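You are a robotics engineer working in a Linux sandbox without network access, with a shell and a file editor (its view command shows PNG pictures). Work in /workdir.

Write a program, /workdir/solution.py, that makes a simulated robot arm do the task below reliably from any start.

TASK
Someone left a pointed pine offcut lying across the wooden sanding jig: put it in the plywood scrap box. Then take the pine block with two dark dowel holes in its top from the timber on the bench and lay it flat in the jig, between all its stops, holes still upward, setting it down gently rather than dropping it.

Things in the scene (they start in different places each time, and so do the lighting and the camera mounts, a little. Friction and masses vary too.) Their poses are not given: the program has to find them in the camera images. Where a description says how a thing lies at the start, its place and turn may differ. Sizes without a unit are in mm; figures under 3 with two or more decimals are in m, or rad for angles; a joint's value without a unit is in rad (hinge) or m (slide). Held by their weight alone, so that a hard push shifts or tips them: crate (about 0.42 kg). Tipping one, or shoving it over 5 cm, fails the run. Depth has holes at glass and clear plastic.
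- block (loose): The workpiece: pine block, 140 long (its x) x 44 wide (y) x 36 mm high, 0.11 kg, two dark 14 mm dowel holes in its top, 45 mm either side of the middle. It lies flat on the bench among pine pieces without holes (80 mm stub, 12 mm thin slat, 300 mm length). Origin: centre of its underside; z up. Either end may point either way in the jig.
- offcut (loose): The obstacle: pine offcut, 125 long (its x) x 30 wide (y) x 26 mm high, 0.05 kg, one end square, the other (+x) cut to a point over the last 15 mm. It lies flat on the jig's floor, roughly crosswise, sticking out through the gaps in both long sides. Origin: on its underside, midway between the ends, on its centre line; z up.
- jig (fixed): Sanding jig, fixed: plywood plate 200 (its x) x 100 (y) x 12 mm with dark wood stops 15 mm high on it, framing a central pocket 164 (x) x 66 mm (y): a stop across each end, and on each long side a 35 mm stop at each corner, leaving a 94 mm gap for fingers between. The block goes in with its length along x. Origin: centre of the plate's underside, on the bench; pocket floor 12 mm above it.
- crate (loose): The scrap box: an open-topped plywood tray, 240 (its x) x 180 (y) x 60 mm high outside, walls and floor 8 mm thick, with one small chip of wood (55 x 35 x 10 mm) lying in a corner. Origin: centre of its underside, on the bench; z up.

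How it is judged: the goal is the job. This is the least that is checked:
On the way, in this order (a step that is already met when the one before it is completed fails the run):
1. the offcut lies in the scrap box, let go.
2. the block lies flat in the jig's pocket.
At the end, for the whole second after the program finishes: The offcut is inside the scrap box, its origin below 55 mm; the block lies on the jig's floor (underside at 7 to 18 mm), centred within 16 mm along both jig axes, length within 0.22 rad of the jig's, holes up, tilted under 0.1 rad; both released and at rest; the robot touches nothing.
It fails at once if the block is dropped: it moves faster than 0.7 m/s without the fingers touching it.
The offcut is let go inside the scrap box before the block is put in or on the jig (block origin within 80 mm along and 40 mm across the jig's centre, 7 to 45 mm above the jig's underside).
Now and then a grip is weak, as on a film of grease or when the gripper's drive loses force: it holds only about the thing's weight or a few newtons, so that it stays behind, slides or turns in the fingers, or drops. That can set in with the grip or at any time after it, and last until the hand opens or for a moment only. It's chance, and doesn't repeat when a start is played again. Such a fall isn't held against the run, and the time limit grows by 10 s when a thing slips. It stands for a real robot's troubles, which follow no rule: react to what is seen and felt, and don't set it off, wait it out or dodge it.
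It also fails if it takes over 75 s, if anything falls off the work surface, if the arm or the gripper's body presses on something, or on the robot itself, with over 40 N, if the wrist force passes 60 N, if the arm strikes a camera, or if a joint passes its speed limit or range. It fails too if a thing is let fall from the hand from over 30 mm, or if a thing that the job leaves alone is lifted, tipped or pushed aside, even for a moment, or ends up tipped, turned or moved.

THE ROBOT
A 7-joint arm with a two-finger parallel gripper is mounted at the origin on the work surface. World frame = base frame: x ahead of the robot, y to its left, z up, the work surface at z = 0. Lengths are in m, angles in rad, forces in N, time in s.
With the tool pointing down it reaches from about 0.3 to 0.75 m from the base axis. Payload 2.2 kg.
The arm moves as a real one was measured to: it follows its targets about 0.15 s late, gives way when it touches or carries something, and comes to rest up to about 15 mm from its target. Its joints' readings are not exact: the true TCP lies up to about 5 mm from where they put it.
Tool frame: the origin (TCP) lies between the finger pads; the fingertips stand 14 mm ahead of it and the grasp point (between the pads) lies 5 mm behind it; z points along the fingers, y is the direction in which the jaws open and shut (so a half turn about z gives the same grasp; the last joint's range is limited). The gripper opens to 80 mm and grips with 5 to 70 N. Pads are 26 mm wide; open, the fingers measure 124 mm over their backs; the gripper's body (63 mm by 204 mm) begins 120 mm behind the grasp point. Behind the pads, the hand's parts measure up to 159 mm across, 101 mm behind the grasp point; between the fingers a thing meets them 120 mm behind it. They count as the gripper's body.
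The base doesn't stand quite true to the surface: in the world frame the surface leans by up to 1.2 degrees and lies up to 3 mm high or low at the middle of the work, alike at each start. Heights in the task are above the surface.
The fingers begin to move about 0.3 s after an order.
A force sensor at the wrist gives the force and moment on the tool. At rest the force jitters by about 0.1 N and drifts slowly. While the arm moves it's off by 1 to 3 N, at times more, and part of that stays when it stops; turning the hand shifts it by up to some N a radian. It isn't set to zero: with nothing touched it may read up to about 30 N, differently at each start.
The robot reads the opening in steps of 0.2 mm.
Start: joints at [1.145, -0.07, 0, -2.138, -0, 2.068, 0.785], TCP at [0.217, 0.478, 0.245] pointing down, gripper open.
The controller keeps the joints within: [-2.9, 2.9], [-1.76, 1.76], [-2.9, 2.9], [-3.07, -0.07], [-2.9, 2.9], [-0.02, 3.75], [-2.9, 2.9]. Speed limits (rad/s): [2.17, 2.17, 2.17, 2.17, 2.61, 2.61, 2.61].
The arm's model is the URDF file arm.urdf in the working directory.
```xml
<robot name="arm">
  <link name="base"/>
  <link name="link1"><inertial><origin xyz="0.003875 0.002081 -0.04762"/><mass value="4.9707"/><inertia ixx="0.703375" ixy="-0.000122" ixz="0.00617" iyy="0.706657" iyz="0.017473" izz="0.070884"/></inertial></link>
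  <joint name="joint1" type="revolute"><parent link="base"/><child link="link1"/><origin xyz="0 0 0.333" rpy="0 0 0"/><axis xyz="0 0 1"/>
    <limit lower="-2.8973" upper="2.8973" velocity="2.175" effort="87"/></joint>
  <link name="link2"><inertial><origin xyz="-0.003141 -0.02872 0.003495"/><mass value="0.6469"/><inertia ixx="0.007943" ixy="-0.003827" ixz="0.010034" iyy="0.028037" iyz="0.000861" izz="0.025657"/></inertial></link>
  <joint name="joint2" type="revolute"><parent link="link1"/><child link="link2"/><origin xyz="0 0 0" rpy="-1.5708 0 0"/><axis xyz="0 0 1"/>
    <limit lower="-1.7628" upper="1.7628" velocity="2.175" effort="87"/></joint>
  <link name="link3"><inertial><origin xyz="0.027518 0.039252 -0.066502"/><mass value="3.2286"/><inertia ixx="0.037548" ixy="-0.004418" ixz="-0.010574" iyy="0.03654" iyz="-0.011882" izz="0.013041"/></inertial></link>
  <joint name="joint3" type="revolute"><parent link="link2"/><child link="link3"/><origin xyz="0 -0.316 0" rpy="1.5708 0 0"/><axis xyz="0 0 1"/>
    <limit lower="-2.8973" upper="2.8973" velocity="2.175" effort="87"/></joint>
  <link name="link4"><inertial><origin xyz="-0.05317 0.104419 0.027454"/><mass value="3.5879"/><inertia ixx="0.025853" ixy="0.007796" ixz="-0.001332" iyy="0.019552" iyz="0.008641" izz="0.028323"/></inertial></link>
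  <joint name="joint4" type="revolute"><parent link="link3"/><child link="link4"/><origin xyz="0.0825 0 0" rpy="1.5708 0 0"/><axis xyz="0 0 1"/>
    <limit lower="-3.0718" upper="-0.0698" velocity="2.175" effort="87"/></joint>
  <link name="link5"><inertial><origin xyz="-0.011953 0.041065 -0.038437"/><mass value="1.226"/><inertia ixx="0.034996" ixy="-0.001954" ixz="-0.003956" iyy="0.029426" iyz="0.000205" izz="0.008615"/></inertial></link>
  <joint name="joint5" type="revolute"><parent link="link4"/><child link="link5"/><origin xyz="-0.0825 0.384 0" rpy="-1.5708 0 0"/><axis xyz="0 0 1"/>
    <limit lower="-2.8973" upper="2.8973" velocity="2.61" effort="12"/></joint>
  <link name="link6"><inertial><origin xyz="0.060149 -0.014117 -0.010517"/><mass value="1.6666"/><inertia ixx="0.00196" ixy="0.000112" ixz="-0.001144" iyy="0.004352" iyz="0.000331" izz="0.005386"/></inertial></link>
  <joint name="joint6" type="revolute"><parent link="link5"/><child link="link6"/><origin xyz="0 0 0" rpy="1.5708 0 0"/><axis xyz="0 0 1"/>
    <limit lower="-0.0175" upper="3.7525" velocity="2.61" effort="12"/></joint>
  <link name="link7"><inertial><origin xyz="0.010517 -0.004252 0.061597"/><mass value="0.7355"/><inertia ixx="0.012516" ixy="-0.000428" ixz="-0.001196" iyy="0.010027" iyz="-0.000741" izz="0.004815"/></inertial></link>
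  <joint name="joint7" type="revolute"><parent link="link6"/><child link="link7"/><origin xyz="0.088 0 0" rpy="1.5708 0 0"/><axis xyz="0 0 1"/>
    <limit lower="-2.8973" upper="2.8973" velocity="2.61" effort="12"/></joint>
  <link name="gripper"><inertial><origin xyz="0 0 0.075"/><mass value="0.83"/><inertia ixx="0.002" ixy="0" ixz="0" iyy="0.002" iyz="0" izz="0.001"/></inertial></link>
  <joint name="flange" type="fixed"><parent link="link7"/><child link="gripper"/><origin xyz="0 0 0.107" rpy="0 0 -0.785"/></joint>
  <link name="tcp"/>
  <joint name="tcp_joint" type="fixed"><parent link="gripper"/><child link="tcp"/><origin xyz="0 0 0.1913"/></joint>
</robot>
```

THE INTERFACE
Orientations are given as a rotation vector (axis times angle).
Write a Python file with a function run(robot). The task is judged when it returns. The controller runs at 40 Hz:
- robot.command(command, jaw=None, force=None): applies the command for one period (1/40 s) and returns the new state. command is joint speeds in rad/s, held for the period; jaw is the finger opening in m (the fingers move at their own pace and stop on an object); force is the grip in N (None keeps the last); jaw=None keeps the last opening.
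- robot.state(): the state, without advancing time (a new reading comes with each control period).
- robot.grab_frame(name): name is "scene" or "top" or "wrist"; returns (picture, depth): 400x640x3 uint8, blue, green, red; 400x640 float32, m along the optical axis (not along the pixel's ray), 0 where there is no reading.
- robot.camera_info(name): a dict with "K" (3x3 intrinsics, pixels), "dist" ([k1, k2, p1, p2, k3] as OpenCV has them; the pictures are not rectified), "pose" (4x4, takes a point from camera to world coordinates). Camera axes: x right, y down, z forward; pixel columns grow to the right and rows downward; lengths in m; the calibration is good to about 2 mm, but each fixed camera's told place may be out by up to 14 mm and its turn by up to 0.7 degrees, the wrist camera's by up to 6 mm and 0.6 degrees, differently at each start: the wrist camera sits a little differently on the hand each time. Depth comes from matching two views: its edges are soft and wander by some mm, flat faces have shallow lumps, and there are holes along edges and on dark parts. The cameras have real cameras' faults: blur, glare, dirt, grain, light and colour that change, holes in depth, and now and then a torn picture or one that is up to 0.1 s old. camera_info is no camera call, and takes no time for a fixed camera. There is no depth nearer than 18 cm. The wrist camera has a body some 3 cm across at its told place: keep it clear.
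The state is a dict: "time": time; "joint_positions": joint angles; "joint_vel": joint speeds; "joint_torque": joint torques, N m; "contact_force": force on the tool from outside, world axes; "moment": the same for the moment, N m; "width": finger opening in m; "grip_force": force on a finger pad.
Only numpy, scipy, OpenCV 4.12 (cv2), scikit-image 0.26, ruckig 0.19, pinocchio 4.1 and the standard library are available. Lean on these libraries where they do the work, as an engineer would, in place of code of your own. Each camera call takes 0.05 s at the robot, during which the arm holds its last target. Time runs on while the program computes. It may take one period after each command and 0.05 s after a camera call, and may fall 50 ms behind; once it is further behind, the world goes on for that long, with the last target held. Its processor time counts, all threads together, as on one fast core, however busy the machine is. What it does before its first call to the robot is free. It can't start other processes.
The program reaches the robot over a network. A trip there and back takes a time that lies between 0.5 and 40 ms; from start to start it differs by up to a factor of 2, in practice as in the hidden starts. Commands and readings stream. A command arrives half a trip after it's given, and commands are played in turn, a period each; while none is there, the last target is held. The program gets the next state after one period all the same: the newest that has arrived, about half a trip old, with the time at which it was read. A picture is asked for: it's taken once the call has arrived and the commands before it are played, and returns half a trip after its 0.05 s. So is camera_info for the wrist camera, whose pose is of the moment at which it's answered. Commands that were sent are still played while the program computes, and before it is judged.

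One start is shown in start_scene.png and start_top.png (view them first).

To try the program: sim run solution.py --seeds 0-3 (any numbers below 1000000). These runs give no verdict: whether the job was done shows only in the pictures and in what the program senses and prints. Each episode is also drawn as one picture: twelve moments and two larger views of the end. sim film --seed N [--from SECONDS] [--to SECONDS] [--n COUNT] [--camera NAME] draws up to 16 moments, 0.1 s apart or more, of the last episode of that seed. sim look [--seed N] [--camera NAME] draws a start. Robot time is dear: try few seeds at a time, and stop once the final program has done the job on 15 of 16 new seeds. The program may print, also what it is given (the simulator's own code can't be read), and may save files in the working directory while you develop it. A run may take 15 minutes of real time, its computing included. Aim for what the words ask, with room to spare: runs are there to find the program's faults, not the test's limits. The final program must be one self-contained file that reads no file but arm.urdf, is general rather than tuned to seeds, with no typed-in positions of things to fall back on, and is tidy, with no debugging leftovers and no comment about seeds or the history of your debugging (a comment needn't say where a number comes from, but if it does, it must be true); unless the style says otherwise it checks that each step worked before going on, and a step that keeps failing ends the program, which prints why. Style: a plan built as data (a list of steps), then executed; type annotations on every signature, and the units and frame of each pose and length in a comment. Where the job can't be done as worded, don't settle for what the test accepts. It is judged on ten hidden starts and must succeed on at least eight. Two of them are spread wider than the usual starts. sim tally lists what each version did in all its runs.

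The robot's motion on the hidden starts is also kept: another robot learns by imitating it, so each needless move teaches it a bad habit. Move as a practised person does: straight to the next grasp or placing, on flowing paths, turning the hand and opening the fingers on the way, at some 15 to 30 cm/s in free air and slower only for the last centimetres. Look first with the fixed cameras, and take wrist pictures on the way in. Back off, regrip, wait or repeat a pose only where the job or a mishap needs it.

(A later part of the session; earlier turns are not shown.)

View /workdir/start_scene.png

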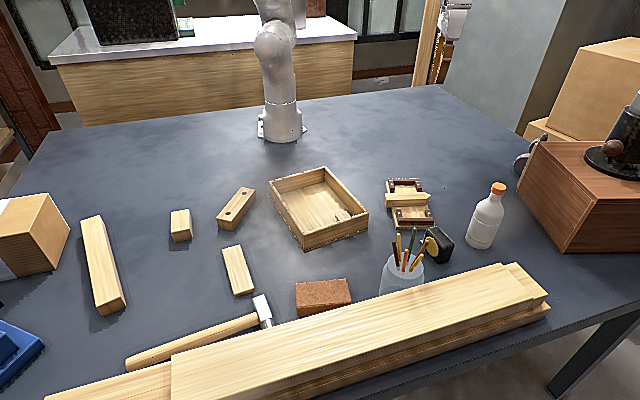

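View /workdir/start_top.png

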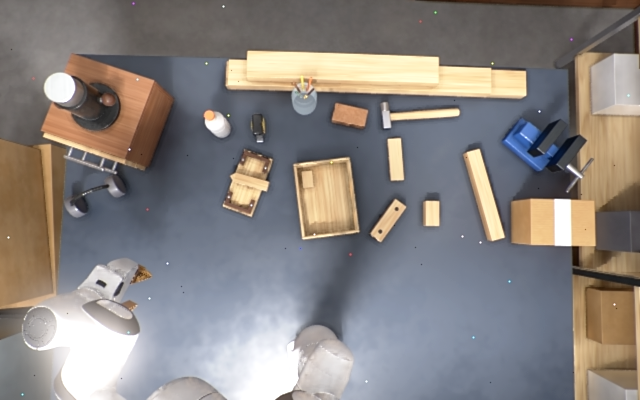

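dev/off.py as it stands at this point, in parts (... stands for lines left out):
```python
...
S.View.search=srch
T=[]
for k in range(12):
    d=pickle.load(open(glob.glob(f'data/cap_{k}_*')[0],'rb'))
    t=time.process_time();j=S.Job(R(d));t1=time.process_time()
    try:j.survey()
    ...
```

```bash
cd /workdir; python3 dev/l.py 7 12.2 18 3 | cut -c1-130; python3 dev/hm.py 7 10 18; sim film --seed 7 --from 12.3 --to 17.1 --n 12
```

View /workdir/pics/m.png

View /workdir/pics/film_21_7.png

```text
12.23 ref 488 -452 19 1.21 | err -0.6 1.7 1.7 -4.2 | z 20.9 v 0.00 | F 0.3 -0.3 -0.7 | w 64.0 g 0 p0 | trim -0 -2 1 2 -1 6
12.31 ref 488 -452 19 1.21 | err -0.6 1.7 1.7 -4.2 | z 20.9 v 0.00 | F 0.4 -0.4 -0.7 | w 57.1 g 0 p0 | trim -0 -2 1 2 -1 6
12.38 ref 488 -452 19 1.21 | err -0.6 1.7 1.7 -4.3 | z 20.9 v 0.00 | F 0.4 -0.3 -0.6 | w 49.8 g 0 p0 | trim 0 -2 1 2 -1 6
12.46 ref 488 -452 19 1.21 | err -0.5 1.6 1.7 -4.3 | z 20.9 v 0.00 | F 0.3 -0.3 -0.6 | w 42.4 g 24 p0 | trim 0 -3 1 2 -2 7
12.53 ref 488 -452 20 1.21 | err -0.6 1.6 1.4 -4.3 | z 20.9 v 0.00 | F 0.3 -0.2 -0.9 | w 41.9 g 30 p1 | trim 0 -3 1 2 -2 7
12.61 ref 488 -452 22 1.21 | err -0.5 1.6 -0.9 -4.3 | z 20.9 v 0.00 | F 0.4 -0.2 -1.0 | w 41.9 g 30 p1 | trim 0 -3 1 2 -2 7
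12.68 ref 488 -452 28 1.21 | err -0.3 1.3 -6.9 -4.4 | z 21.2 v 0.01 | F 0.1 0.1 -1.5 | w 43.4 g 7 p1 | trim 0 -3 1 2 -2 7
12.76 ref 488 -452 39 1.21 | err 0.3 0.6 -15.1 -4.5 | z 23.4 v 0.04 | F -0.0 0.0 -2.0 | w 43.6 g 5 p1 | trim 0 -3 1 2 -2 7
12.83 ref 488 -452 51 1.21 | err 0.6 0.2 -21.7 -4.7 | z 29.6 v 0.09 | F -0.2 0.1 -2.2 | w 43.4 g 5 p1 | trim 0 -3 1 2 -2 7
12.91 ref 488 -452 65 1.21 | err 1.1 -0.3 -24.4 -4.8 | z 40.2 v 0.15 | F -0.6 0.4 -1.5 | w 42.6 g 5 p1 | trim 0 -3 1 2 -2 7
12.98 ref 488 -452 76 1.21 | err 1.6 -0.9 -22.8 -4.8 | z 53.4 v 0.18 | F -0.8 0.5 -0.4 | w 30.6 g 0 p1 | trim 0 -3 1 2 -2 7
13.06 ref 489 -452 84 1.21 | err 1.8 -1.3 -17.4 -2.8 | z 66.9 v 0.18 | F 0.2 -0.4 -0.2 | w 15.6 g 0 p1 | trim 0 -3 1 2 -2 7
13.13 ref 489 -453 88 1.21 | err 1.4 -1.3 -10.1 -0.3 | z 77.9 v 0.14 | F -0.2 -0.5 0.9 | w 3.6 g 0 p1 | trim 0 -3 1 2 -2 7
13.21 ref 489 -453 88 1.21 | err 1.7 -1.5 -3.3 -0.0 | z 84.5 v 0.08 | F 0.1 -0.1 0.5 | w 0.7 g 0 p1 | trim 0 -3 1 2 -2 7
13.28 ref 489 -453 86 1.21 | err 2.2 -2.0 0.6 -0.0 | z 86.4 v 0.02 | F 0.4 -0.1 0.4 | w 1.2 g 0 p1 | trim 0 -3 1 2 -2 7
13.36 ref 489 -453 84 1.21 | err 1.9 -1.8 2.2 -0.0 | z 85.8 v 0.01 | F 0.1 -0.3 -0.6 | w 6.6 g 0 p1 | trim 0 -3 1 2 -2 7
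13.43 ref 489 -453 81 1.21 | err 1.7 -1.6 3.4 -0.0 | z 84.7 v 0.02 | F 0.0 -0.5 -0.7 | w 13.7 g 0 p1 | trim 0 -3 1 2 -2 7
13.51 ref 489 -453 79 1.21 | err 1.7 -1.6 4.2 -0.0 | z 83.3 v 0.02 | F 0.2 -0.3 -0.5 | w 21.1 g 0 p1 | trim 0 -3 1 2 -2 7
13.58 ref 489 -453 77 1.21 | err 1.7 -1.6 4.4 -0.0 | z 81.3 v 0.03 | F 0.2 -0.5 -0.7 | w 28.5 g 0 p1 | trim 0 -3 1 2 -2 7
13.66 ref 489 -453 75 1.21 | err 1.7 -1.5 4.3 -0.0 | z 78.9 v 0.03 | F -0.0 -0.3 -0.8 | w 36.2 g 0 p1 | trim 0 -3 1 2 -2 7
13.73 ref 489 -453 72 1.21 | err 1.7 -1.6 4.0 -0.0 | z 76.4 v 0.03 | F -0.1 -0.5 -0.9 | w 43.6 g 0 p1 | trim 0 -3 1 2 -2 7
13.81 ref 489 -453 70 1.21 | err 1.7 -1.6 3.8 -0.0 | z 73.9 v 0.03 | F 0.3 -0.4 -0.6 | w 51.0 g 0 p1 | trim 0 -3 1 2 -2 7
13.88 ref 489 -453 68 1.21 | err 1.8 -1.7 3.4 -0.0 | z 71.6 v 0.03 | F 0.1 -0.2 -0.8 | w 58.6 g 0 p0 | trim -0 -2 1 2 -2 7
13.96 ref 489 -453 68 1.21 | err 1.8 -1.7 1.2 -0.0 | z 69.5 v 0.03 | F 0.1 -0.2 -1.1 | w 65.4 g 0 p0 | trim -0 -2 1 2 -2 7
14.03 ref 489 -453 72 1.21 | err 1.7 -1.6 -3.7 -0.0 | z 68.6 v 0.01 | F -0.1 0.1 -1.5 | w 67.5 g 0 p0 | trim -1 -2 1 2 -2 7
14.11 ref 489 -453 81 1.21 | err 2.0 -1.9 -10.9 -0.0 | z 69.8 v 0.02 | F 0.2 -0.2 -1.6 | w 67.8 g 0 p0 | trim -1 -2 1 1 -2 7
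14.18 ref 489 -453 93 1.21 | err 2.3 -2.1 -18.8 -0.0 | z 74.5 v 0.07 | F -0.2 -0.4 -1.8 | w 72.0 g 0 p0 | trim -1 -2 2 2 -2 7
14.26 ref 489 -453 108 1.21 | err 2.1 -2.0 -24.1 -0.0 | z 83.8 v 0.13 | F -0.6 -0.4 -1.7 | w 77.9 g 0 p0 | trim -1 -1 2 2 -2 7
14.33 ref 489 -453 123 1.21 | err 1.9 -1.8 -25.7 -0.0 | z 97.1 v 0.19 | F -0.2 0.0 -1.7 | w 79.6 g 0 p0 | trim -1 -1 2 2 -1 7
14.41 ref 489 -453 138 1.21 | err 1.7 -1.6 -25.4 -0.0 | z 112.5 v 0.21 | F 0.5 0.2 -1.3 | w 79.9 g 0 p0 | trim -2 -1 3 2 -1 7
14.48 ref 489 -453 153 1.21 | err 1.3 -1.2 -24.6 -0.0 | z 128.2 v 0.21 | F -0.1 -0.4 -1.1 | w 79.9 g 0 p0 | trim -2 -1 3 2 -1 7
14.56 ref 489 -453 168 1.21 | err 0.9 -0.8 -24.2 -0.0 | z 143.7 v 0.21 | F 0.0 -0.3 -1.2 | w 79.9 g 0 p0 | trim -2 -1 3 2 -1 7
14.63 ref 489 -453 183 1.21 | err 0.6 -0.5 -24.1 -0.0 | z 158.8 v 0.20 | F -0.1 0.1 -1.4 | w 79.9 g 0 p0 | trim -2 -1 2 2 -1 7
14.71 ref 489 -453 198 1.21 | err 0.4 -0.3 -24.1 -0.0 | z 173.6 v 0.20 | F -0.3 0.0 -0.6 | w 79.9 g 0 p0 | trim -2 -1 2 2 -1 7
14.78 ref 489 -453 211 1.21 | err 0.3 -0.2 -22.6 -0.0 | z 188.2 v 0.19 | F -0.5 0.1 -0.7 | w 79.9 g 0 p0 | trim -2 -1 2 2 -1 7
14.86 ref 489 -453 220 1.21 | err 0.2 -0.2 -18.2 -0.0 | z 202.1 v 0.18 | F 0.4 0.4 -0.3 | w 79.9 g 0 p0 | trim -2 -0 2 2 -1 7
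14.93 ref 489 -453 225 1.21 | err 0.1 -0.1 -11.6 -0.0 | z 213.7 v 0.15 | F 0.1 0.1 1.8 | w 79.9 g 0 p0 | trim -2 -0 2 2 -2 7
15.15 ref 490 -453 227 1.21 | err -0.7 0.7 -1.8 -0.0 | z 224.9 v 0.01 | F 0.3 -0.0 -0.5 | w 79.9 g 0 p0 | trim -2 -1 2 2 -2 7
15.22 ref 491 -455 226 1.21 | err -2.5 3.0 -1.4 -0.0 | z 224.8 v 0.00 | F 0.2 -0.1 -0.8 | w 79.9 g 0 p0 | trim -2 -1 1 1 -2 7
15.30 ref 495 -461 226 1.21 | err -6.0 7.8 -0.9 -0.3 | z 224.8 v 0.02 | F 0.0 0.1 -0.9 | w 79.9 g 0 p0 | trim -2 -1 1 1 -3 7
15.38 ref 502 -470 226 1.21 | err -10.2 13.5 -0.3 -0.1 | z 225.4 v 0.07 | F -0.4 0.5 -0.6 | w 79.9 g 0 p0 | trim -1 -1 1 1 -3 7
15.45 ref 512 -483 226 1.21 | err -14.9 19.3 0.9 1.5 | z 226.6 v 0.13 | F -0.7 1.5 -0.9 | w 79.9 g 0 p0 | trim -1 -2 1 1 -3 7
15.53 ref 523 -499 226 1.21 | err -18.6 23.8 1.9 2.9 | z 227.7 v 0.19 | F -0.9 1.3 -0.4 | w 79.9 g 0 p0 | trim -1 -2 1 1 -2 7
15.60 ref 535 -515 226 1.21 | err -21.2 27.0 1.8 3.7 | z 227.5 v 0.22 | F -0.8 -0.3 -0.4 | w 79.9 g 0 p0 | trim -1 -2 1 2 -2 6
15.68 ref 547 -531 226 1.21 | err -24.3 31.1 -0.7 4.1 | z 225.1 v 0.20 | F 0.0 -1.0 0.0 | w 79.9 g 0 p0 | trim -0 -2 1 2 -2 6
15.75 ref 559 -547 226 1.21 | err -29.7 37.9 -7.6 4.2 | z 218.1 v 0.17 | F 1.5 -1.1 -0.3 | w 79.9 g 0 p0 | trim 0 -2 1 1 -3 5
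15.82 ref 569 -560 226 1.21 | err -35.6 45.6 -19.1 4.4 | z 206.6 v 0.18 | F 1.1 -1.0 -0.2 | w 79.9 g 0 p0 | trim 1 -3 3 -2 -5 5
15.90 ref 576 -570 226 1.21 | err -36.2 47.8 -27.7 4.7 | z 198.0 v 0.18 | F 0.1 0.5 -6.9 | w 79.9 g 0 p0 | trim 2 -4 6 -5 -9 4
15.97 ref 580 -576 226 1.21 | err -29.7 42.5 -19.4 4.7 | z 206.3 v 0.25 | F 0.2 -1.4 -4.0 | w 79.9 g 0 p0 | trim 4 -6 8 -7 -11 4
16.05 ref 582 -578 226 1.21 | err -25.1 38.1 -1.8 4.2 | z 223.9 v 0.27 | F -0.6 -0.5 -0.8 | w 79.9 g 0 p0 | trim 5 -8 9 -6 -10 3
16.12 ref 582 -579 226 1.21 | err -21.4 34.2 15.6 3.8 | z 241.3 v 0.23 | F 0.1 -0.5 2.3 | w 79.9 g 0 p0 | trim 7 -10 8 -3 -7 3
16.20 ref 582 -579 226 1.21 | err -21.5 33.5 21.3 3.4 | z 247.0 v 0.05 | F 0.5 0.5 3.0 | w 79.9 g 0 p0 | trim 9 -13 6 1 -3 2
16.27 ref 582 -579 226 1.21 | err -22.3 31.6 19.7 6.8 | z 245.4 v 0.04 | F 0.4 0.1 -0.7 | w 79.9 g 0 p0 | trim 11 -17 4 5 1 2
16.35 ref 582 -579 226 1.21 | err -20.1 24.4 22.6 23.6 | z 248.4 v 0.13 | F -0.7 0.5 -3.5 | w 79.9 g 0 p0 | trim 13 -19 1 9 6 -0
16.43 ref 582 -579 226 1.21 | err -16.9 16.1 29.8 33.4 | z 255.5 v 0.14 | F 0.2 -1.3 0.1 | w 79.9 g 0 p0 | trim 15 -20 -2 16 12 -4
16.50 ref 582 -579 226 1.21 | err -21.9 17.3 30.7 38.4 | z 256.4 v 0.11 | F 1.2 -2.1 1.9 | w 79.9 g 0 p0 | trim 17 -20 -5 22 19 -8
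16.57 ref 582 -579 226 1.21 | err -38.3 31.6 9.1 42.7 | z 234.9 v 0.48 | F 2.4 -0.6 9.3 | w 79.9 g 0 p0 | trim 20 -20 -7 24 20 -12
16.65 ref 582 -579 226 1.21 | err -57.9 51.1 -40.3 47.0 | z 185.5 v 0.79 | F 0.6 1.0 4.3 | w 79.9 g 0 p0 | trim 20 -20 -5 15 12 -1
16.73 ref 582 -579 226 1.21 | err -76.3 69.7 -98.6 49.6 | z 127.2 v 0.85 | F 2.4 -0.2 -1.6 | w 79.9 g 0 p0 | trim 20 -20 4 -5 -5 -
16.80 ref 582 -579 226 1.21 | err -94.3 88.3 -147.5 51.1 | z 78.2 v 0.71 | F 2.2 -0.9 -6.5 | w 79.9 g 0 p0 | trim 20 -20 19 -33 -3
16.88 ref 582 -579 226 1.21 | err -111.3 105.9 -178.6 52.1 | z 47.1 v 0.49 | F 1.1 -0.7 -6.1 | w 79.9 g 3 p0 | trim 20 -20 20 -60 
16.95 ref 582 -579 226 1.21 | err -128.3 124.1 -196.1 53.0 | z 29.7 v 0.41 | F 1.7 -1.7 -1.6 | w 79.9 g 0 p0 | trim 20 -20 20 -60 
17.02 ref 582 -579 226 1.21 | err -137.0 133.7 -205.3 53.4 | z 20.4 v 0.11 | F 22.7 -26.9 39.8 | w 79.9 g 21 p1 | trim 20 -20 20 -
picture: /workdir/pics/part_0_7.png
```

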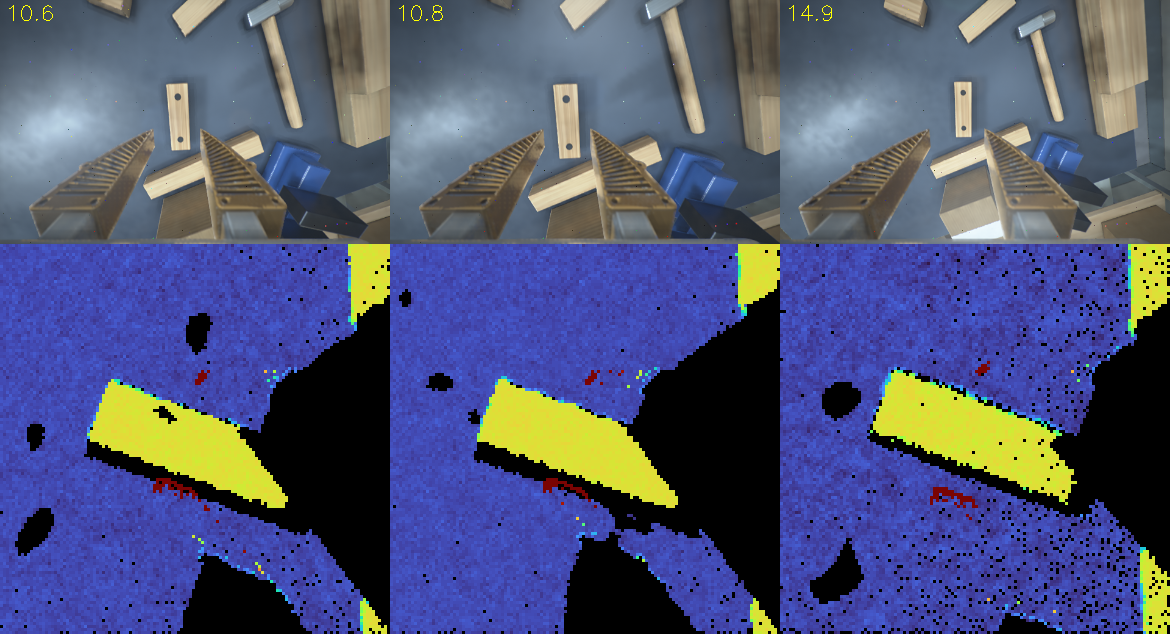

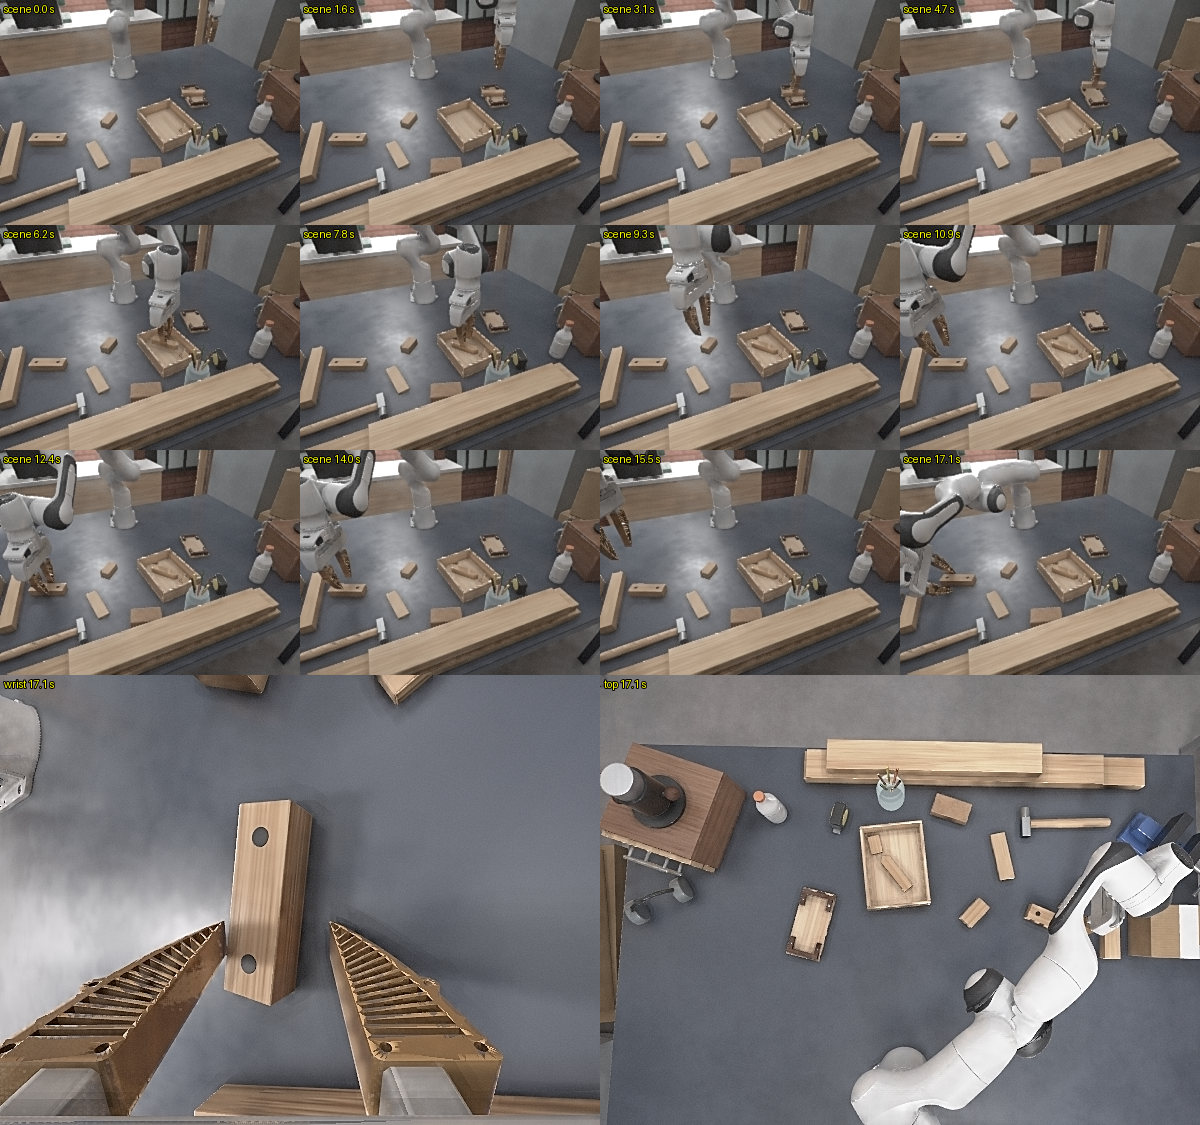

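```bash
cd /workdir; python3 - <<'E'
s=open('solution.py').read()
def rep(a,b):
    global s
    assert s.count(a)==1,a
    s=s.replace(a,b)
rep("TIP_CORNER_X = 0.008","TIP_CORNER_X = 0.012")
rep("-0.008, 0.008)\n    return mount","-0.012, 0.012)\n    return mount")
rep("REACH = (0.27, 0.80)","REACH = (0.26, 0.77)")
rep("SEARCH_HEIGHT = 0.165, 0.23","SEARCH_HEIGHT = 0.165, 0.20")
rep("from dataclasses import dataclass, replace","from copy import copy\nfrom dataclasses import dataclass, field, replace")
rep(''', ceiling: float = 1.0) -> None:
        """pose (4x4) takes camera to world coordinates; points above world z = ceiling (m) are left out."""''',''') -> None:
        """pose (4x4) takes camera to world coordinates."""''')
rep(" & (points[:, 2] < ceiling)]","]")
rep('''        """Column and row of world points (n, 3; m), for a camera at pose (4x4, camera to world)."""''',
'''        """Column and row of points (n, 3; m) given in the frame into which pose (4x4) takes the camera's."""''')

# height map helpers
a=s.index("    def within(self");b=s.index("    def match(self")
s=s[:a]+'''    def at(self, xy: Array) -> Array:
        """The heights (m) at world points (..., 2; m), NaN where unseen."""
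        index = np.moveaxis((xy - self.origin) / self.cell, -1, 0)
        return ndimage.map_coordinates(self.heights, index, order=0, cval=np.nan)

    def within(self, pose: Pose, rect: Rect) -> Array:
        """The seen heights (m) in a rectangle given in pose's frame."""
        spots = np.mgrid[rect[0]:rect[1]:self.cell, rect[2]:rect[3]:self.cell].reshape(2, -1).T
        values = self.at(pose.to_world(spots + self.cell / 2))
        return values[np.isfinite(values)]

    def covered(self, part: Part, pose: Pose, margin: float) -> Array:
        """Which cells lie within margin (m) of a part at pose."""
        return inside(pose.to_own(self.centres()), part.outline, margin)

    def grown(self, margin: float) -> HeightMap:
        """The map with everything in it widened by margin (m)."""
        return replace(self, heights=ndimage.maximum_filter(self.heights, 2 * round(margin / self.cell) + 1))

'''+s[b:]
a=s.index("        trials = []");b=s.index("def shape_radius")
s=s[:a]+'''        masks, totals = [], []
        for yaw in yaws:
            turn = cv2.getRotationMatrix2D((radius, radius), np.degrees(yaw), 1.0)
            masks.append([cv2.warpAffine(s, turn, s.shape) / (s.sum() * len(shape)) for s in upright])
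            totals.append(sum(cv2.matchTemplate(c, m, cv2.TM_CCORR) for c, m in zip(costs, masks[-1])))
        total = np.array(totals)
        best = np.unravel_index(total.argmin(), total.shape)
        window = np.s_[best[1]:best[1] + 2 * radius + 1, best[2]:best[2] + 2 * radius + 1]
        share = sum(float((m * seen[window]).sum()) for m in masks[best[0]])
        misfit = sum(float((m * w[window]).sum()) for m, w in zip(masks[best[0]], wrong)) / max(share, 1e-6)
        # The mean of the nearly best neighbours resolves finer than a cell and a step of yaw.
        corner = np.maximum(np.array(best) - 2, 0)
        near = total[tuple(slice(start, index + 3) for start, index in zip(corner, best))]
        step, *place = corner + ndimage.center_of_mass(np.maximum(total[best] + 0.03 - near, 0))
        xy = self.origin + (np.array(place) + radius) * self.cell
        return Match(Pose(xy, float(np.interp(step, np.arange(len(yaws)), yaws))), misfit, share)


'''+s[b:]
rep("yaws: Iterable[float]","yaws: Array");rep("Callable, Iterable","Callable")
rep("w + 0.25 * ~seen","w + 0.3 * ~seen")
rep("self.misfit < 0.3 and","self.misfit < 0.35 and")

a=s.index("    def seated(self");b=s.index("def merged_depth")
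s=s[:a]+'''    def tilted(self, lie: Lie) -> View:
        """The view with heights measured from a plane that leans with a part, which then looks flat."""
        view = copy(self)
        lean = np.r_[lie.slope, -lie.slope @ lie.pose.xy]
        view.plane, view.heights = self.plane + lean, self.heights - self.xy @ lean[:2] - lean[2]
        return view

    def locate(self, part: Part, lie: Lie, reach: float, cell: float = WRIST_CELL) -> Lie | None:
        """How a part lies that is within reach (m) of lie, or None if it is not seen there."""
        view = self.tilted(lie)
        match = view.refine(part.shape(lie.base), lie.pose, cell, reach)
        top = view.height_map(square(match.pose.xy, 0.04), TOP_CELL).within(match.pose, (-0.03, 0.03, -0.008, 0.008))
        if not match.good or len(top) < 5:
            return None
        z = view.bench_z(match.pose.xy) + float(np.median(top)) - part.thickness
        return Lie(replace(match.pose, z=z), z - self.bench_z(match.pose.xy), lie.slope)

    def find_new(self, part: Part, scenery: HeightMap, area: Rect, cell: float) -> Lie | None:
        """Look in an area (world frame) for a part, flat or leaning, that stands out above the scenery."""
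        grid = self.height_map(area, TOP_CELL)
        new = grid.heights > scenery.grown(0.006).at(grid.centres()) + 0.012
        labels, count = ndimage.label(ndimage.binary_erosion(ndimage.binary_closing(new)) & new)
        if count == 0:
            return None
        top = labels == 1 + np.bincount(labels.ravel())[1:].argmax()
        if top.sum() * TOP_CELL ** 2 < 0.12 * part.length * part.width:
            return None
        xy = grid.centres()[top]
        middle = xy.mean(0)
        fit = optimize.least_squares(lambda p: (xy - middle) @ p[:2] + p[2] - grid.heights[top],
                                     [0.0, 0.0, np.median(grid.heights[top])], loss="cauchy", f_scale=0.002)
        lie = Lie(Pose(middle, 0.0), fit.x[2] - part.thickness, fit.x[:2])
        pose = self.tilted(lie).search(part.shape(lie.base), square(middle, 0.035), cell).pose
        return self.locate(part, Lie(pose, lie.base + lie.slope @ (pose.xy - middle), lie.slope), 0.008, cell)

    def shows_hole(self, block: Lie) -> bool:
        """Whether the block's top is dark at a dowel hole's place (the fingers may hide the other)."""
        spots = np.mgrid[-0.004:0.0041:0.002, -0.004:0.0041:0.002].reshape(2, -1).T

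        def brightness(x: float) -> float:
            xy = block.pose.to_world(spots + (x, 0.0))
            z = block.pose.z + BLOCK.thickness + (xy - block.pose.xy) @ block.slope
            pixels = self.camera.pixels(np.c_[xy, z], self.pose)
            red = ndimage.map_coordinates(self.picture[..., 2], pixels.T[::-1], order=0, mode="nearest")
            return float(np.percentile(red, 30))

        return any(brightness(side * HOLE_OFFSET) < 0.75 * brightness(side * HOLE_OFFSET / 2) for side in (-1, 1))


'''+s[b:]
rep("from scipy import ndimage","from scipy import ndimage, optimize")
rep("cell: float, reach: float = 0.012) -> Match:","cell: float, reach: float) -> Match:")
rep("7.5))).pose, cell)","7.5))).pose, cell, 0.012)")
rep('''def hand_yaws(''','''@dataclass(frozen=True)
class Lie:
    """How a loose part lies."""
    pose: Pose  # world frame
    base: float  # m, height of the middle of its underside
    slope: Array = field(default_factory=lambda: np.zeros(2))  # its rise per m of world x and y


def hand_yaws(''')
a=s.index("def obstacle_map");b=s.index("# ------------------------------------------------------------------------------------ motion")
s=s[:a]+'''def scenery_map(view: View, hand: Array) -> HeightMap:
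    """What stands on the bench, leaving out the robot, whose hand is at hand (m, world xy)."""
    grid = view.height_map(WORK_AREA, COARSE_CELL)
    glass = ndimage.binary_opening(np.isnan(grid.heights), np.ones((7, 7)))
    heights = np.where(glass, GLASS_HEIGHT, ndimage.median_filter(np.nan_to_num(grid.heights), 2))
    centres = grid.centres()
    robot = (np.linalg.norm(centres - hand, axis=-1) < 0.2) | (np.linalg.norm(centres, axis=-1) < REACH[0])
    heights[robot & (heights > 0.09)] = 0.0
    return replace(grid, heights=heights)


'''+s[b:]
rep("HOLE_OFFSET = 0.045","GLASS_HEIGHT = 0.12  # m, height assumed for a thing that gives no depth\nHOLE_OFFSET = 0.045")
rep('''CLEARANCE = 0.025  # m kept above whatever is passed over
''','''CLEARANCE, SIDE_CLEARANCE = 0.025, 0.018  # m kept above and beside whatever is passed
SLIDE = 0.02  # m by which a part is taken to hang lower once its grip has been felt to weaken
''')
a=s.index("class Job:")
s=s[:a]+'''class Job:
    """The steps, and what has been learnt about the scene. All poses are in the world frame."""

    jig: Pose
    crate: Pose
    free_end: float  # sign of the crate's own x at the end without the chip
    scenery: HeightMap  # everything on the bench but the part being moved
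    bench: Callable[[Array], float]  # world z (m) of the bench at a world xy (m)

    def __init__(self, robot: Robot) -> None:
        model = pin.buildModelFromUrdf("arm.urdf")
        self.robot, self.arm = robot, Arm(robot, model)
        self.home = self.arm.hand  # out of the top camera's way
        top, wrist = robot.camera_info("top"), robot.camera_info("wrist")
        self.top, self.wrist = Camera(top), Camera(wrist)
        self.top_pose = top["pose"].copy()  # 4x4, camera to world
        self.told_mount = np.linalg.inv(self.arm.tool(self.arm.target).homogeneous) @ wrist["pose"]
        self.mount = self.told_mount  # 4x4, wrist camera to tool
        self.lies: dict[Part, Lie] = {}  # as last seen or felt
        self.lost: set[Part] = set()  # parts that must be looked for
        self.seen_close: set[Part] = set()  # parts that the wrist camera has measured
        self.held: Part | None = None
        self.held_offset = 0.0  # m, tool x of the held part's middle
        self.droop = 0.0  # m by which the held part may hang lower than in a true grip

    # Looking

    def top_view(self) -> View:
        """The top camera's view, with the depth of three frames merged."""
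        frames = [self.robot.grab_frame("top") for _ in range(3)]
        return View(self.top, frames[-1][0], merged_depth([depth for _, depth in frames]), self.top_pose)

    def wrist_view(self) -> View:
        """The wrist camera's view, without the fingertips' depth."""
        picture, depth, tool = self.arm.photograph()
        depth, pad = depth.copy(), self.arm.state["width"] / 2
        for side in (-1, 1):
            tip = np.array([(x, side * y, TIP) for x in (-0.04, 0.018) for y in (pad - 0.005, pad + 0.03)])
            cv2.fillConvexPoly(depth, self.wrist.pixels(tip[[0, 1, 3, 2]], self.mount).astype(np.int32), 0.0)
        return View(self.wrist, picture, depth, tool @ self.mount)

    def survey(self) -> None:
        """Find everything with the top camera, and calibrate the wrist camera on the fingertips."""
        view = self.top_view()

        def find(name: str, shape: Shape, area: Rect = (0.25, 0.80, -0.62, 0.62)) -> Pose:
            match = view.search(shape, area, TOP_CELL)
            if not match.good:
                raise StepFailed(f"the top camera does not show the {name}")
            return match.pose

        self.jig, self.crate = find("jig", JIG), find("scrap box", CRATE)
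        self.lies[BLOCK] = Lie(find("block", BLOCK.shape(0.0)), 0.0)
        self.lies[OFFCUT] = Lie(find("offcut", OFFCUT.shape(JIG_FLOOR), square(self.jig.xy, 0.05)), JIG_FLOOR)
        self.scenery = scenery_map(view, self.home.xy)
        ends = [self.scenery.within(self.crate, (x - 0.025, x + 0.025, -0.066, 0.066)) for x in (-0.07, 0.07)]
        self.free_end = 1.0 if np.percentile(ends[0], 88) > np.percentile(ends[1], 88) else -1.0

        depths = [self.arm.photograph()[1] for _ in range(2)]
        self.mount = np.mean([calibrated_mount(self.wrist, depth, self.told_mount, self.arm.state["width"])
                              for depth in depths], axis=0)
        self.bench = self.wrist_view().bench_z

    def adopt_jig(self, jig: Pose) -> None:
        """Take the jig's pose from the wrist camera, and move what the top camera saw along with it."""
        shift, block = jig.xy - self.jig.xy, self.lies[BLOCK]
        self.jig, self.crate = jig, replace(self.crate, xy=self.crate.xy + shift)
        self.lies[BLOCK] = replace(block, pose=replace(block.pose, xy=block.pose.xy + shift))
        self.scenery = replace(self.scenery, origin=self.scenery.origin + shift)
        self.top_pose[:2, 3] += shift

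    def is_lost(self, part: Part) -> bool:
        return part in self.lost

    def is_astray(self, part: Part) -> bool:
        """Whether a part has yet to be seen lying where it belongs."""
        lie = self.lies[part]
        if part is OFFCUT:
            return not (inside(self.crate.to_own(lie.pose.xy), (-0.1, 0.1, -0.07, 0.07)) and lie.base < 0.025)
        return not (inside(self.jig.to_own(lie.pose.xy), (-0.012, 0.012, -0.012, 0.012))
                    and abs(half_turn_wrap(lie.pose.yaw - self.jig.yaw)) < 0.15
                    and lie.base < JIG_FLOOR + 0.005 and np.linalg.norm(lie.slope) < 0.07)

    # Moving

    def safe_zs(self, hands: list[Pose], pieces: list[Piece]) -> Array:
        """For each hand pose, the lowest TCP z (m, world) at which the pieces clear the scenery."""
        obstacles = self.scenery.grown(SIDE_CLEARANCE)
        return np.array([self.bench(hand.xy) + CLEARANCE
                         + max(obstacles.within(hand, rect).max(initial=0.0) - lowest for rect, lowest in pieces)
                         for hand in hands])

    def easiest(self, hands: list[Pose], extra: Callable[[Pose], float] = lambda hand: 0.0) -> Pose:
        """The hand pose that takes the least turning (rad, plus extra) without crowding tall neighbours."""
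        crowding = np.maximum(self.safe_zs(hands, HAND) - [hand.z for hand in hands], 0.0)
        turning = [abs(hand.yaw - self.arm.level.goal[2]) + extra(hand) for hand in hands]
        return hands[int(np.argmin(100 * crowding + turning))]

    def check_hold(self) -> None:
        """Fail if the jaws have closed past the held part; allow for a slide if the grip weakens."""
        state = self.arm.state
        if self.held and state["width"] < self.held.width - 0.007:
            raise StepFailed(f"the {self.held.name} slipped from the fingers")
        if self.held and state["grip_force"] < 0.5 * self.arm.grip:
            self.droop = max(self.droop, SLIDE)

    def travel(self, goal: Pose, within: float, jaw: float | None = None) -> None:
        """Arc up, over whatever is in the way and down toward goal, setting the opening to jaw (m) on
        the way. Returns, still moving, when within (m) of the vertical through goal."""
        arm = self.arm
        if not REACH[0] <= np.linalg.norm(goal.xy) <= REACH[1]:
            raise StepFailed("the place is out of the arm's reach")
        pieces = [FINGERS, *HAND]
        if self.held:
            x0, x1, y0, y1 = self.held.outline
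            pieces.append(((x0 + self.held_offset, x1 + self.held_offset, y0, y1), -GRIP_HEIGHT))
        start = arm.level.position
        way = np.r_[goal.xy, goal.yaw] - start
        length = float(np.linalg.norm(way[:2]))
        shares = np.linspace(0, 1, int(length / 0.02) + 3)
        floors = self.safe_zs([Pose(start[:2] + s * way[:2], start[2] + s * way[2]) for s in shares], pieces)

        def cleared() -> bool:
            self.check_hold()
            return arm.hand.z > floors[shares * length < 0.08].max() + self.droop - CLEARANCE - 0.01

        def arriving() -> bool:
            self.check_hold()
            ahead = (1 - shares) * length <= arm.distance_left
            z = max(goal.z, floors[ahead].max()) + self.droop
            arm.aim_z(z, RISE_SPEED if z > arm.hand.z else APPROACH_SPEED)
            return arm.lined_up(within)

        arm.aim_z(max(goal.z, floors.max()) + self.droop, RISE_SPEED)
        if not arm.run_until(cleared, 3.0):
            raise StepFailed("the hand does not rise")
        arm.pressing, arm.jaw = False, jaw or arm.jaw
        arm.aim(goal.xy, goal.yaw)
        if not arm.run_until(arriving):
            raise StepFailed("the arm did not get to its goal")

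    def lower(self, slow_z: float, end_z: float, stop: Callable[[], bool]) -> None:
        """Go down briskly to TCP slow_z and creep on toward end_z (m, world) until stop() holds."""
        arm = self.arm
        arm.zero_force()
        if arm.vertical.position[0] > slow_z + 0.006:
            arm.vertical.aim([slow_z], [APPROACH_SPEED], -TOUCH_SPEED)
            arm.run_until(lambda: arm.vertical.position[0] <= slow_z or stop())
        arm.aim_z(end_z, TOUCH_SPEED)
        arm.run_until(stop, (arm.vertical.position[0] - end_z) / TOUCH_SPEED + 0.6)

    def let_go(self, part: Part) -> None:
        """Stop pressing down and open the jaws."""
        arm = self.arm
        arm.pressing = True
        arm.aim_z(arm.hand.z - 0.001, TOUCH_SPEED)
        arm.jaw, arm.grip = part.opening, GRIP_FORCE
        self.held, self.droop = None, 0.0
        if not arm.run_until(lambda: arm.state["width"] > part.width + JAW_GAP / 2, 2.0):
            raise StepFailed("the jaws did not open")

    # Picking

    def grasp(self, part: Part) -> Pose:
        """The hand's pose for gripping a part across its middle."""
        lie = self.lies[part]
        z = self.bench(lie.pose.xy) + lie.base + GRIP_HEIGHT
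        return self.easiest([Pose(lie.pose.xy, yaw, z) for yaw in hand_yaws(lie.pose.xy, lie.pose.yaw)])

    def finger_room(self, part: Part, grasp: Pose, view: View) -> float:
        """Tool x (m) of the part's middle for the grip nearest to grasp at which both fingers have room."""
        grid = view.height_map(square(grasp.xy, 0.08), WRIST_CELL)
        tips = self.lies[part].base + TIP_GAP
        near, far = part.width / 2 + 0.006, part.opening / 2 + 0.01

        def cost(offset: float) -> float:
            in_the_way = sum(int((grid.within(grasp, (-offset - 0.015, -offset + 0.015, *y)) > tips).sum())
                             for y in ((near, far), (-far, -near)))
            return in_the_way * WRIST_CELL ** 2 + 0.003 * abs(offset)

        return min((0.0, 0.013, -0.013, 0.026, -0.026), key=cost)

    def close_in(self, part: Part) -> None:
        """Sink toward a part, steering by wrist pictures, until two in a row agree on where it is."""
        arm, lie = self.arm, self.lies[part]
        rise = np.linalg.norm(lie.slope) * part.length / 2  # m, of its higher end
        hover = self.bench(lie.pose.xy) + lie.base + rise + part.thickness + TIP + 0.015  # m, world z of the TCP
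        with_jig = part is OFFCUT and part not in self.seen_close
        arm.aim_z(hover, APPROACH_SPEED)
        previous, trouble = None, f"the wrist camera does not show the {part.name}"
        for above in (0.08, 0.045, 0.02, 0.01, 0.01):
            arm.run_until(lambda: arm.hand.z < hover + above, 2.0)
            view = self.wrist_view()
            reach = 0.015 if previous else 0.04
            lie = view.locate(part, self.lies[part], reach)
            if lie is None:
                continue
            self.lies[part] = lie
            grasp = self.grasp(part)
            self.held_offset = self.finger_room(part, grasp, view)
            arm.aim(grasp.to_world(np.array([-self.held_offset, 0.0])), grasp.yaw)
            arm.tick()
            if with_jig:
                jig = view.refine(JIG, self.jig, WRIST_CELL, reach)
                if not jig.good:
                    trouble = "the wrist camera does not show the jig"
                    continue
                self.adopt_jig(replace(jig.pose, z=view.bench_z(jig.pose.xy)))
            if part.holed and not view.shows_hole(lie):
                trouble = f"the {part.name} does not lie with its holes up"
                continue
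            if previous and np.linalg.norm(np.r_[lie.pose.xy - previous.xy, lie.pose.z - previous.z]) < 0.005:
                self.bench = view.bench_z
                return
            previous, trouble = lie.pose, f"the wrist pictures disagree on where the {part.name} is"
        raise StepFailed(trouble)

    def clear_from_scenery(self, part: Part) -> None:
        """Take a part out of the scenery at the place where the survey found it."""
        if part not in self.seen_close:
            lie = self.lies[part]
            self.scenery.heights[self.scenery.covered(part, lie.pose, 0.015)] = lie.base

    def pick(self, part: Part) -> None:
        """Grip a part across its width."""
        arm = self.arm
        grasp = self.grasp(part)
        self.travel(replace(grasp, z=grasp.z + LOOK_RISE), 0.04, jaw=part.opening)
        self.close_in(part)
        self.clear_from_scenery(part)
        self.seen_close.add(part)
        if not arm.run_until(lambda: arm.lined_up(0.006), 3.0):
            raise StepFailed(f"the hand does not settle over the {part.name}")
        lie = self.lies[part]
        slope = lie.slope @ rotation(arm.level.goal[2])[:, 0]  # rise per m of tool x
        z = lie.pose.z - slope * self.held_offset + GRIP_HEIGHT
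        self.lower(z + 0.015, z, lambda: arm.hand.z < z + 0.007 or arm.push[2] > 2 * TOUCH_FORCE)
        if arm.hand.z > z + 0.012:
            raise StepFailed(f"the fingers met something on the way down to the {part.name}")
        arm.aim_z(max(z, arm.hand.z - 0.007), TOUCH_SPEED)
        arm.jaw, arm.grip = 0.0, GRIP_FORCE
        arm.run_until(lambda: arm.state["grip_force"] > 1.0, 1.2)
        arm.pressing = True
        arm.run_until(lambda: arm.state["grip_force"] > 0.7 * GRIP_FORCE, 0.4)
        if abs(arm.state["width"] - part.width) > 0.006:
            raise StepFailed(f"the jaws closed to {arm.state['width'] * 1000:.0f} mm, not on the {part.name}")
        self.held, self.droop = part, abs(slope) * part.length / 2

    # Placing

    def set_down(self, part: Part, hand: Pose, base: float) -> None:
        """Lay the held part on a floor of height base (m), let go, and look at it on the way up.
        hand is the hand's pose at touchdown if it holds the part by its middle."""
        arm, z = self.arm, hand.z
        self.travel(Pose(hand.to_world(np.array([-self.held_offset, 0.0])), hand.yaw, z + 0.035), 0.025)

        def landed() -> bool:
            self.check_hold()
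            arm.pressing = arm.push[2] > TOUCH_FORCE
            if arm.pressing and arm.hand.z > z + 0.008:
                # It hangs low or askew: an eased grip lets the floor push it flat.
                arm.grip = EASED_GRIP_FORCE
                return arm.push[2] > PRESS_FORCE
            return arm.pressing

        self.lower(z + 0.015 + self.droop, z - 0.015, landed)
        self.let_go(part)
        self.lies[part] = Lie(hand, base)
        arm.aim_z(z + 0.13, RISE_SPEED)
        for above in (0.055, 0.09, 0.12):
            arm.run_until(lambda: arm.hand.z > z + above, 2.0)
            arm.pressing = False
            view = self.wrist_view()
            lie = view.locate(part, Lie(hand, base), 0.02)
            if lie and (not part.holed or view.shows_hole(lie)):
                self.lies[part] = lie
                if not self.is_astray(part):
                    return
        raise StepFailed(f"the {part.name} is not seen lying where it belongs")

    def put_in_crate(self, part: Part) -> None:
        """Lay the held part on the crate's floor, clear of the walls and the chip."""
        xy, block = self.crate.to_world(np.array([0.02 * self.free_end, 0.0])), self.lies[BLOCK].pose
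        hands = [Pose(xy, yaw, self.bench(xy) + CRATE_FLOOR + GRIP_HEIGHT)
                 for skew in np.linspace(-0.6, 0.6, 7) for yaw in hand_yaws(xy, self.crate.yaw + skew)]

        def next_turn(hand: Pose) -> float:
            return 0.9 * min(abs(yaw - hand.yaw) for yaw in hand_yaws(block.xy, block.yaw))

        self.set_down(part, self.easiest(hands, next_turn), CRATE_FLOOR)

    def add_to_scenery(self, part: Part) -> None:
        """Count a part that has been put away as scenery from now on."""
        lie = self.lies[part]
        cells = self.scenery.covered(part, lie.pose, 0.003)
        self.scenery.heights[cells] = np.maximum(self.scenery.heights[cells], lie.base + part.thickness)

    def put_in_jig(self, part: Part) -> None:
        """Lay the held part in the middle of the jig's pocket."""
        jig = self.jig
        hands = [Pose(jig.xy, yaw, jig.z + JIG_FLOOR + GRIP_HEIGHT) for yaw in hand_yaws(jig.xy, jig.yaw)]
        self.set_down(part, self.easiest(hands), JIG_FLOOR)

    def come_to_rest(self) -> None:
        """Let the last motion run out."""
        self.arm.run_until(lambda: np.abs(self.arm.state["joint_vel"]).max() < 0.03, 1.5)

    # Mishaps

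    def free_hand(self, part: Part) -> None:
        """Stop carrying, and put the part down if it is still between the fingers."""
        arm = self.arm
        arm.pressing = True
        if self.held:
            arm.aim(arm.hand.xy, arm.hand.yaw)
            self.lies[part] = replace(self.lies[part], pose=arm.hand)
        if self.held and arm.state["width"] > part.width - 0.007:
            floor = self.bench(arm.hand.xy) + GRIP_HEIGHT - 0.01
            self.lower(arm.hand.z, floor, lambda: arm.push[2] > 2 * TOUCH_FORCE)
        if arm.state["grip_force"] > 1.0 and arm.state["width"] > part.width - 0.007:
            self.let_go(part)
        self.held, self.droop, arm.jaw = None, 0.0, part.opening

    def relocate(self, part: Part) -> None:
        """Find a part that got away: from above where it was last, failing that with the top camera."""
        arm = self.arm
        self.free_hand(part)
        self.clear_from_scenery(part)
        last = self.lies[part].pose.xy
        radius = float(np.linalg.norm(last))
        xy = last * np.clip(radius, REACH[0] + 0.02, REACH[1] - 0.03) / radius
        over = self.easiest([Pose(xy, yaw, self.bench(xy) + SEARCH_HEIGHT) for yaw in hand_yaws(xy, arm.hand.yaw)])
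        for stand, look, reach, cell in ((over, self.wrist_view, 0.2, WRIST_CELL),
                                         (self.home, self.top_view, 0.35, TOP_CELL)):
            self.travel(stand, 0.01)
            arm.run_until(lambda: arm.hand.z > stand.z - 0.01 and arm.lined_up(0.005), 2.0)
            view = look()
            lie = view.find_new(part, self.scenery, square(last, reach), cell)
            if lie is None:
                continue
            self.lies[part] = lie
            if part.holed and not self.is_astray(part) and not view.shows_hole(lie):
                raise StepFailed(f"the {part.name} does not lie with its holes up")
            self.lost.discard(part)
            return
        raise StepFailed(f"the {part.name} is not to be seen near where it got away")


@dataclass(frozen=True)
class Step:
    """One entry of the plan."""
    name: str
    action: Callable[..., None]  # a method of Job, given the part if there is one
    part: Part | None = None
    needed: Callable[[Job, Part], bool] | None = None  # the step is skipped unless this holds
    back: int = 0  # steps to go back when this one fails


PLAN: list[Step] = [
    Step("survey the bench", Job.survey),
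    Step("find the offcut again", Job.relocate, OFFCUT, Job.is_lost),
    Step("pick up the offcut", Job.pick, OFFCUT, Job.is_astray, back=1),
    Step("put the offcut in the scrap box", Job.put_in_crate, OFFCUT, Job.is_astray, back=2),
    Step("note where the offcut lies", Job.add_to_scenery, OFFCUT),
    Step("find the block again", Job.relocate, BLOCK, Job.is_lost),
    Step("pick up the block", Job.pick, BLOCK, Job.is_astray, back=1),
    Step("lay the block in the jig", Job.put_in_jig, BLOCK, Job.is_astray, back=2),
    Step("come to rest", Job.come_to_rest),
]


def run(robot: Robot) -> None:
    """Carry out the plan, going back after a failed step and giving up on one that keeps failing."""
    job = Job(robot)
    failures = [0] * len(PLAN)
    index = 0
    while index < len(PLAN):
        step = PLAN[index]
        try:
            if step.needed is None or step.needed(job, step.part):
                step.action(job, *([step.part] if step.part else []))
            index += 1
        except StepFailed as reason:
            failures[index] += 1
            print(f"{job.arm.state['time']:.1f} s: could not {step.name}: {reason}")
            if failures[index] == ATTEMPTS:
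                print(f"Stopped: {ATTEMPTS} tries to {step.name} failed, the last because {reason}.")
                return
            if step.part:
                job.lost.add(step.part)
            index -= step.back
    print("Done: the offcut is in the scrap box and the block lies in the jig.")
'''
rep("JAW_GAP = 0.012","GRIP_HEIGHT = TIP_GAP + TIP  # m from a gripped part's underside up to the TCP\nJAW_GAP = 0.012")
a=s.index("LOOK_HEIGHT, SEARCH_HEIGHT");b=s.index("\n",a)
s=s[:a]+"LOOK_RISE = 0.14  # m above a grasp from which the hand sinks to it, taking pictures\nSEARCH_HEIGHT = 0.20  # m, TCP height from which a lost part is looked for"+s[b:]
rep('''    def shape(self, base''','''    @property
    def opening(self) -> float:
        """The jaws' opening (m) around it."""
        return self.width + 2 * JAW_GAP

    def shape(self, base''')
open('solution.py','w').write(s)

s=open('dev/wrap.py').read()
s=s.replace("j.poses[p.name].z","j.lies[p].pose.z").replace("j.poses['jig']","j.jig")
s=s.replace("r=op(j,p,spot,b);J['r']=r;","op(j,p,spot,b);r=j.lies[p].pose;J['r']=r;").replace("{(r.z-j.bench(r.xy))*1e3:.1f}","{j.lies[p].base*1e3:.1f}")
s=s.replace("S.JIG[1:],j.jig,.002)","S.JIG[1:],j.jig,.002,.015)").replace("J['r'].xy","j.lies[S.BLOCK].pose.xy")
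s=s.replace("def run(robot):","""of=S.View.find_new
def fn(v,*a):
    r=of(v,*a);ev(f'find_new {r}');return r
S.View.find_new=fn
def run(robot):""")
s=s.replace("ev=EV)","ev=EV,scenery=(J['j'].scenery.heights,J['j'].scenery.origin))")
open('dev/wrap.py','w').write(s)
E
cat > dev/off.py <<'E'
import sys,pickle,glob,time,numpy as np,cv2
sys.path.insert(0,'/workdir');import solution as S
from dataclasses import replace
np.set_printoptions(precision=3,suppress=True,linewidth=190)
class R:
    def __init__(s,d): s.d=d;s.i=0
    def state(s): return s.d['state']
    def camera_info(s,n): return s.d[n+'_info']
    def grab_frame(s,n): s.i+=1;return s.d[n][s.i%len(s.d[n])]
for k in range(12):
    d=pickle.load(open(glob.glob(f'data/cap_{k}_*')[0],'rb'))
    j=S.Job(R(d));j.survey();v=j.top_view();o=''
    for n,sh,p,r in (('jig',S.JIG,j.jig,(-.11,.11,-.07,.07)),('crate',S.CRATE,j.crate,(-.13,.13,-.1,.1)),('block',S.BLOCK.shape(0),j.lies[S.BLOCK].pose,(-.08,.08,-.03,.03))):
        g=v.height_map((.12,.93,-.75,.75),.006);Y=np.radians(np.arange(0,180,7.5));m=g.match(sh,Y)
        g.heights[S.inside(p.to_own(g.centres()),r)]=0;m2=g.match(sh,Y);c=lambda m:m.misfit*m.seen+.3*(1-m.seen)
        o+=f'{n} {c(m):.2f}/{c(m2):.2f} {m2.pose.xy} fine {v.refine(sh,p,.004,.012).misfit:.2f} | '
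    l=v.locate(S.BLOCK,j.lies[S.BLOCK],.01,.004)
    print(k,o,j.free_end*np.cos(j.crate.yaw)<0,v.shows_hole(l))
    if k==6:
        j.clear_from_scenery(S.BLOCK);t,K,di,p,dp,pose=pickle.load(open(glob.glob('data/run_7_*')[0],'rb'))['views'][-1]
        w=S.View(j.wrist,p,dp,pose);t=time.process_time();print(w.find_new(S.BLOCK,j.scenery,S.square(np.array([.488,-.452]),.2),.002),time.process_time()-t)
        print(v.find_new(S.BLOCK,j.scenery,S.square(np.array([.488,-.452]),.35),.004))
E
OMP_NUM_THREADS=1 python3 dev/off.py
```

```text
0 jig 0.27/0.41 [0.508 0.192] fine 0.26 | crate 0.07/0.36 [ 0.426 -0.469] fine 0.07 | block 0.10/0.14 [0.345 0.429] fine 0.08 |  True True
1 jig 0.20/0.41 [0.47  0.366] fine 0.15 | crate 0.09/0.37 [0.6   0.101] fine 0.05 | block 0.11/0.15 [0.487 0.122] fine 0.07 |  True True
2 jig 0.20/0.41 [0.453 0.084] fine 0.17 | crate 0.11/0.36 [ 0.51  -0.462] fine 0.12 | block 0.12/0.13 [0.396 0.324] fine 0.10 |  True True
3 jig 0.20/0.43 [0.399 0.444] fine 0.17 | crate 0.09/0.36 [ 0.653 -0.44 ] fine 0.06 | block 0.10/0.14 [0.642 0.14 ] fine 0.07 |  True True
4 jig 0.19/0.40 [ 0.476 -0.044] fine 0.16 | crate 0.15/0.35 [0.348 0.269] fine 0.10 | block 0.11/0.16 [0.434 0.271] fine 0.07 |  False True
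5 jig 0.20/0.42 [0.503 0.264] fine 0.17 | crate 0.10/0.34 [ 0.482 -0.316] fine 0.06 | block 0.09/0.18 [0.429 0.08 ] fine 0.07 |  True True
6 jig 0.19/0.43 [0.527 0.035] fine 0.16 | crate 0.12/0.36 [ 0.575 -0.216] fine 0.09 | block 0.11/0.15 [0.411 0.273] fine 0.07 |  True True
Lie(pose=Pose(xy=array([ 0.49 , -0.455]), yaw=1.1996748352234643, z=-0.001400269088993926), base=0.0008499932134130332, slope=array([-0.009,  0.006])) 0.08238247300000001
Lie(pose=Pose(xy=array([ 0.49 , -0.455]), yaw=1.1871952578106584, z=-0.00800295405031777), base=0.0010009353792706979, slope=array([-0.006,  0.028]))
7 jig 0.19/0.43 [0.528 0.305] fine 0.16 | crate 0.11/0.34 [0.562 0.049] fine 0.06 | block 0.09/0.16 [0.477 0.006] fine 0.07 |  True True
8 jig 0.19/0.41 [0.537 0.063] fine 0.14 | crate 0.12/0.36 [ 0.505 -0.438] fine 0.09 | block 0.11/0.17 [0.514 0.32 ] fine 0.07 |  True True
9 jig 0.18/0.43 [ 0.496 -0.167] fine 0.18 | crate 0.16/0.35 [0.615 0.091] fine 0.13 | block 0.10/0.15 [0.514 0.053] fine 0.07 |  True True
10 jig 0.19/0.44 [0.388 0.29 ] fine 0.18 | crate 0.07/0.36 [ 0.443 -0.155] fine 0.05 | block 0.15/0.17 [ 0.505 -0.001] fine 0.07 |  True True
11 jig 0.18/0.42 [0.422 0.202] fine 0.17 | crate 0.13/0.37 [0.571 0.383] fine 0.09 | block 0.07/0.15 [0.478 0.377] fine 0.09 |  True True
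```

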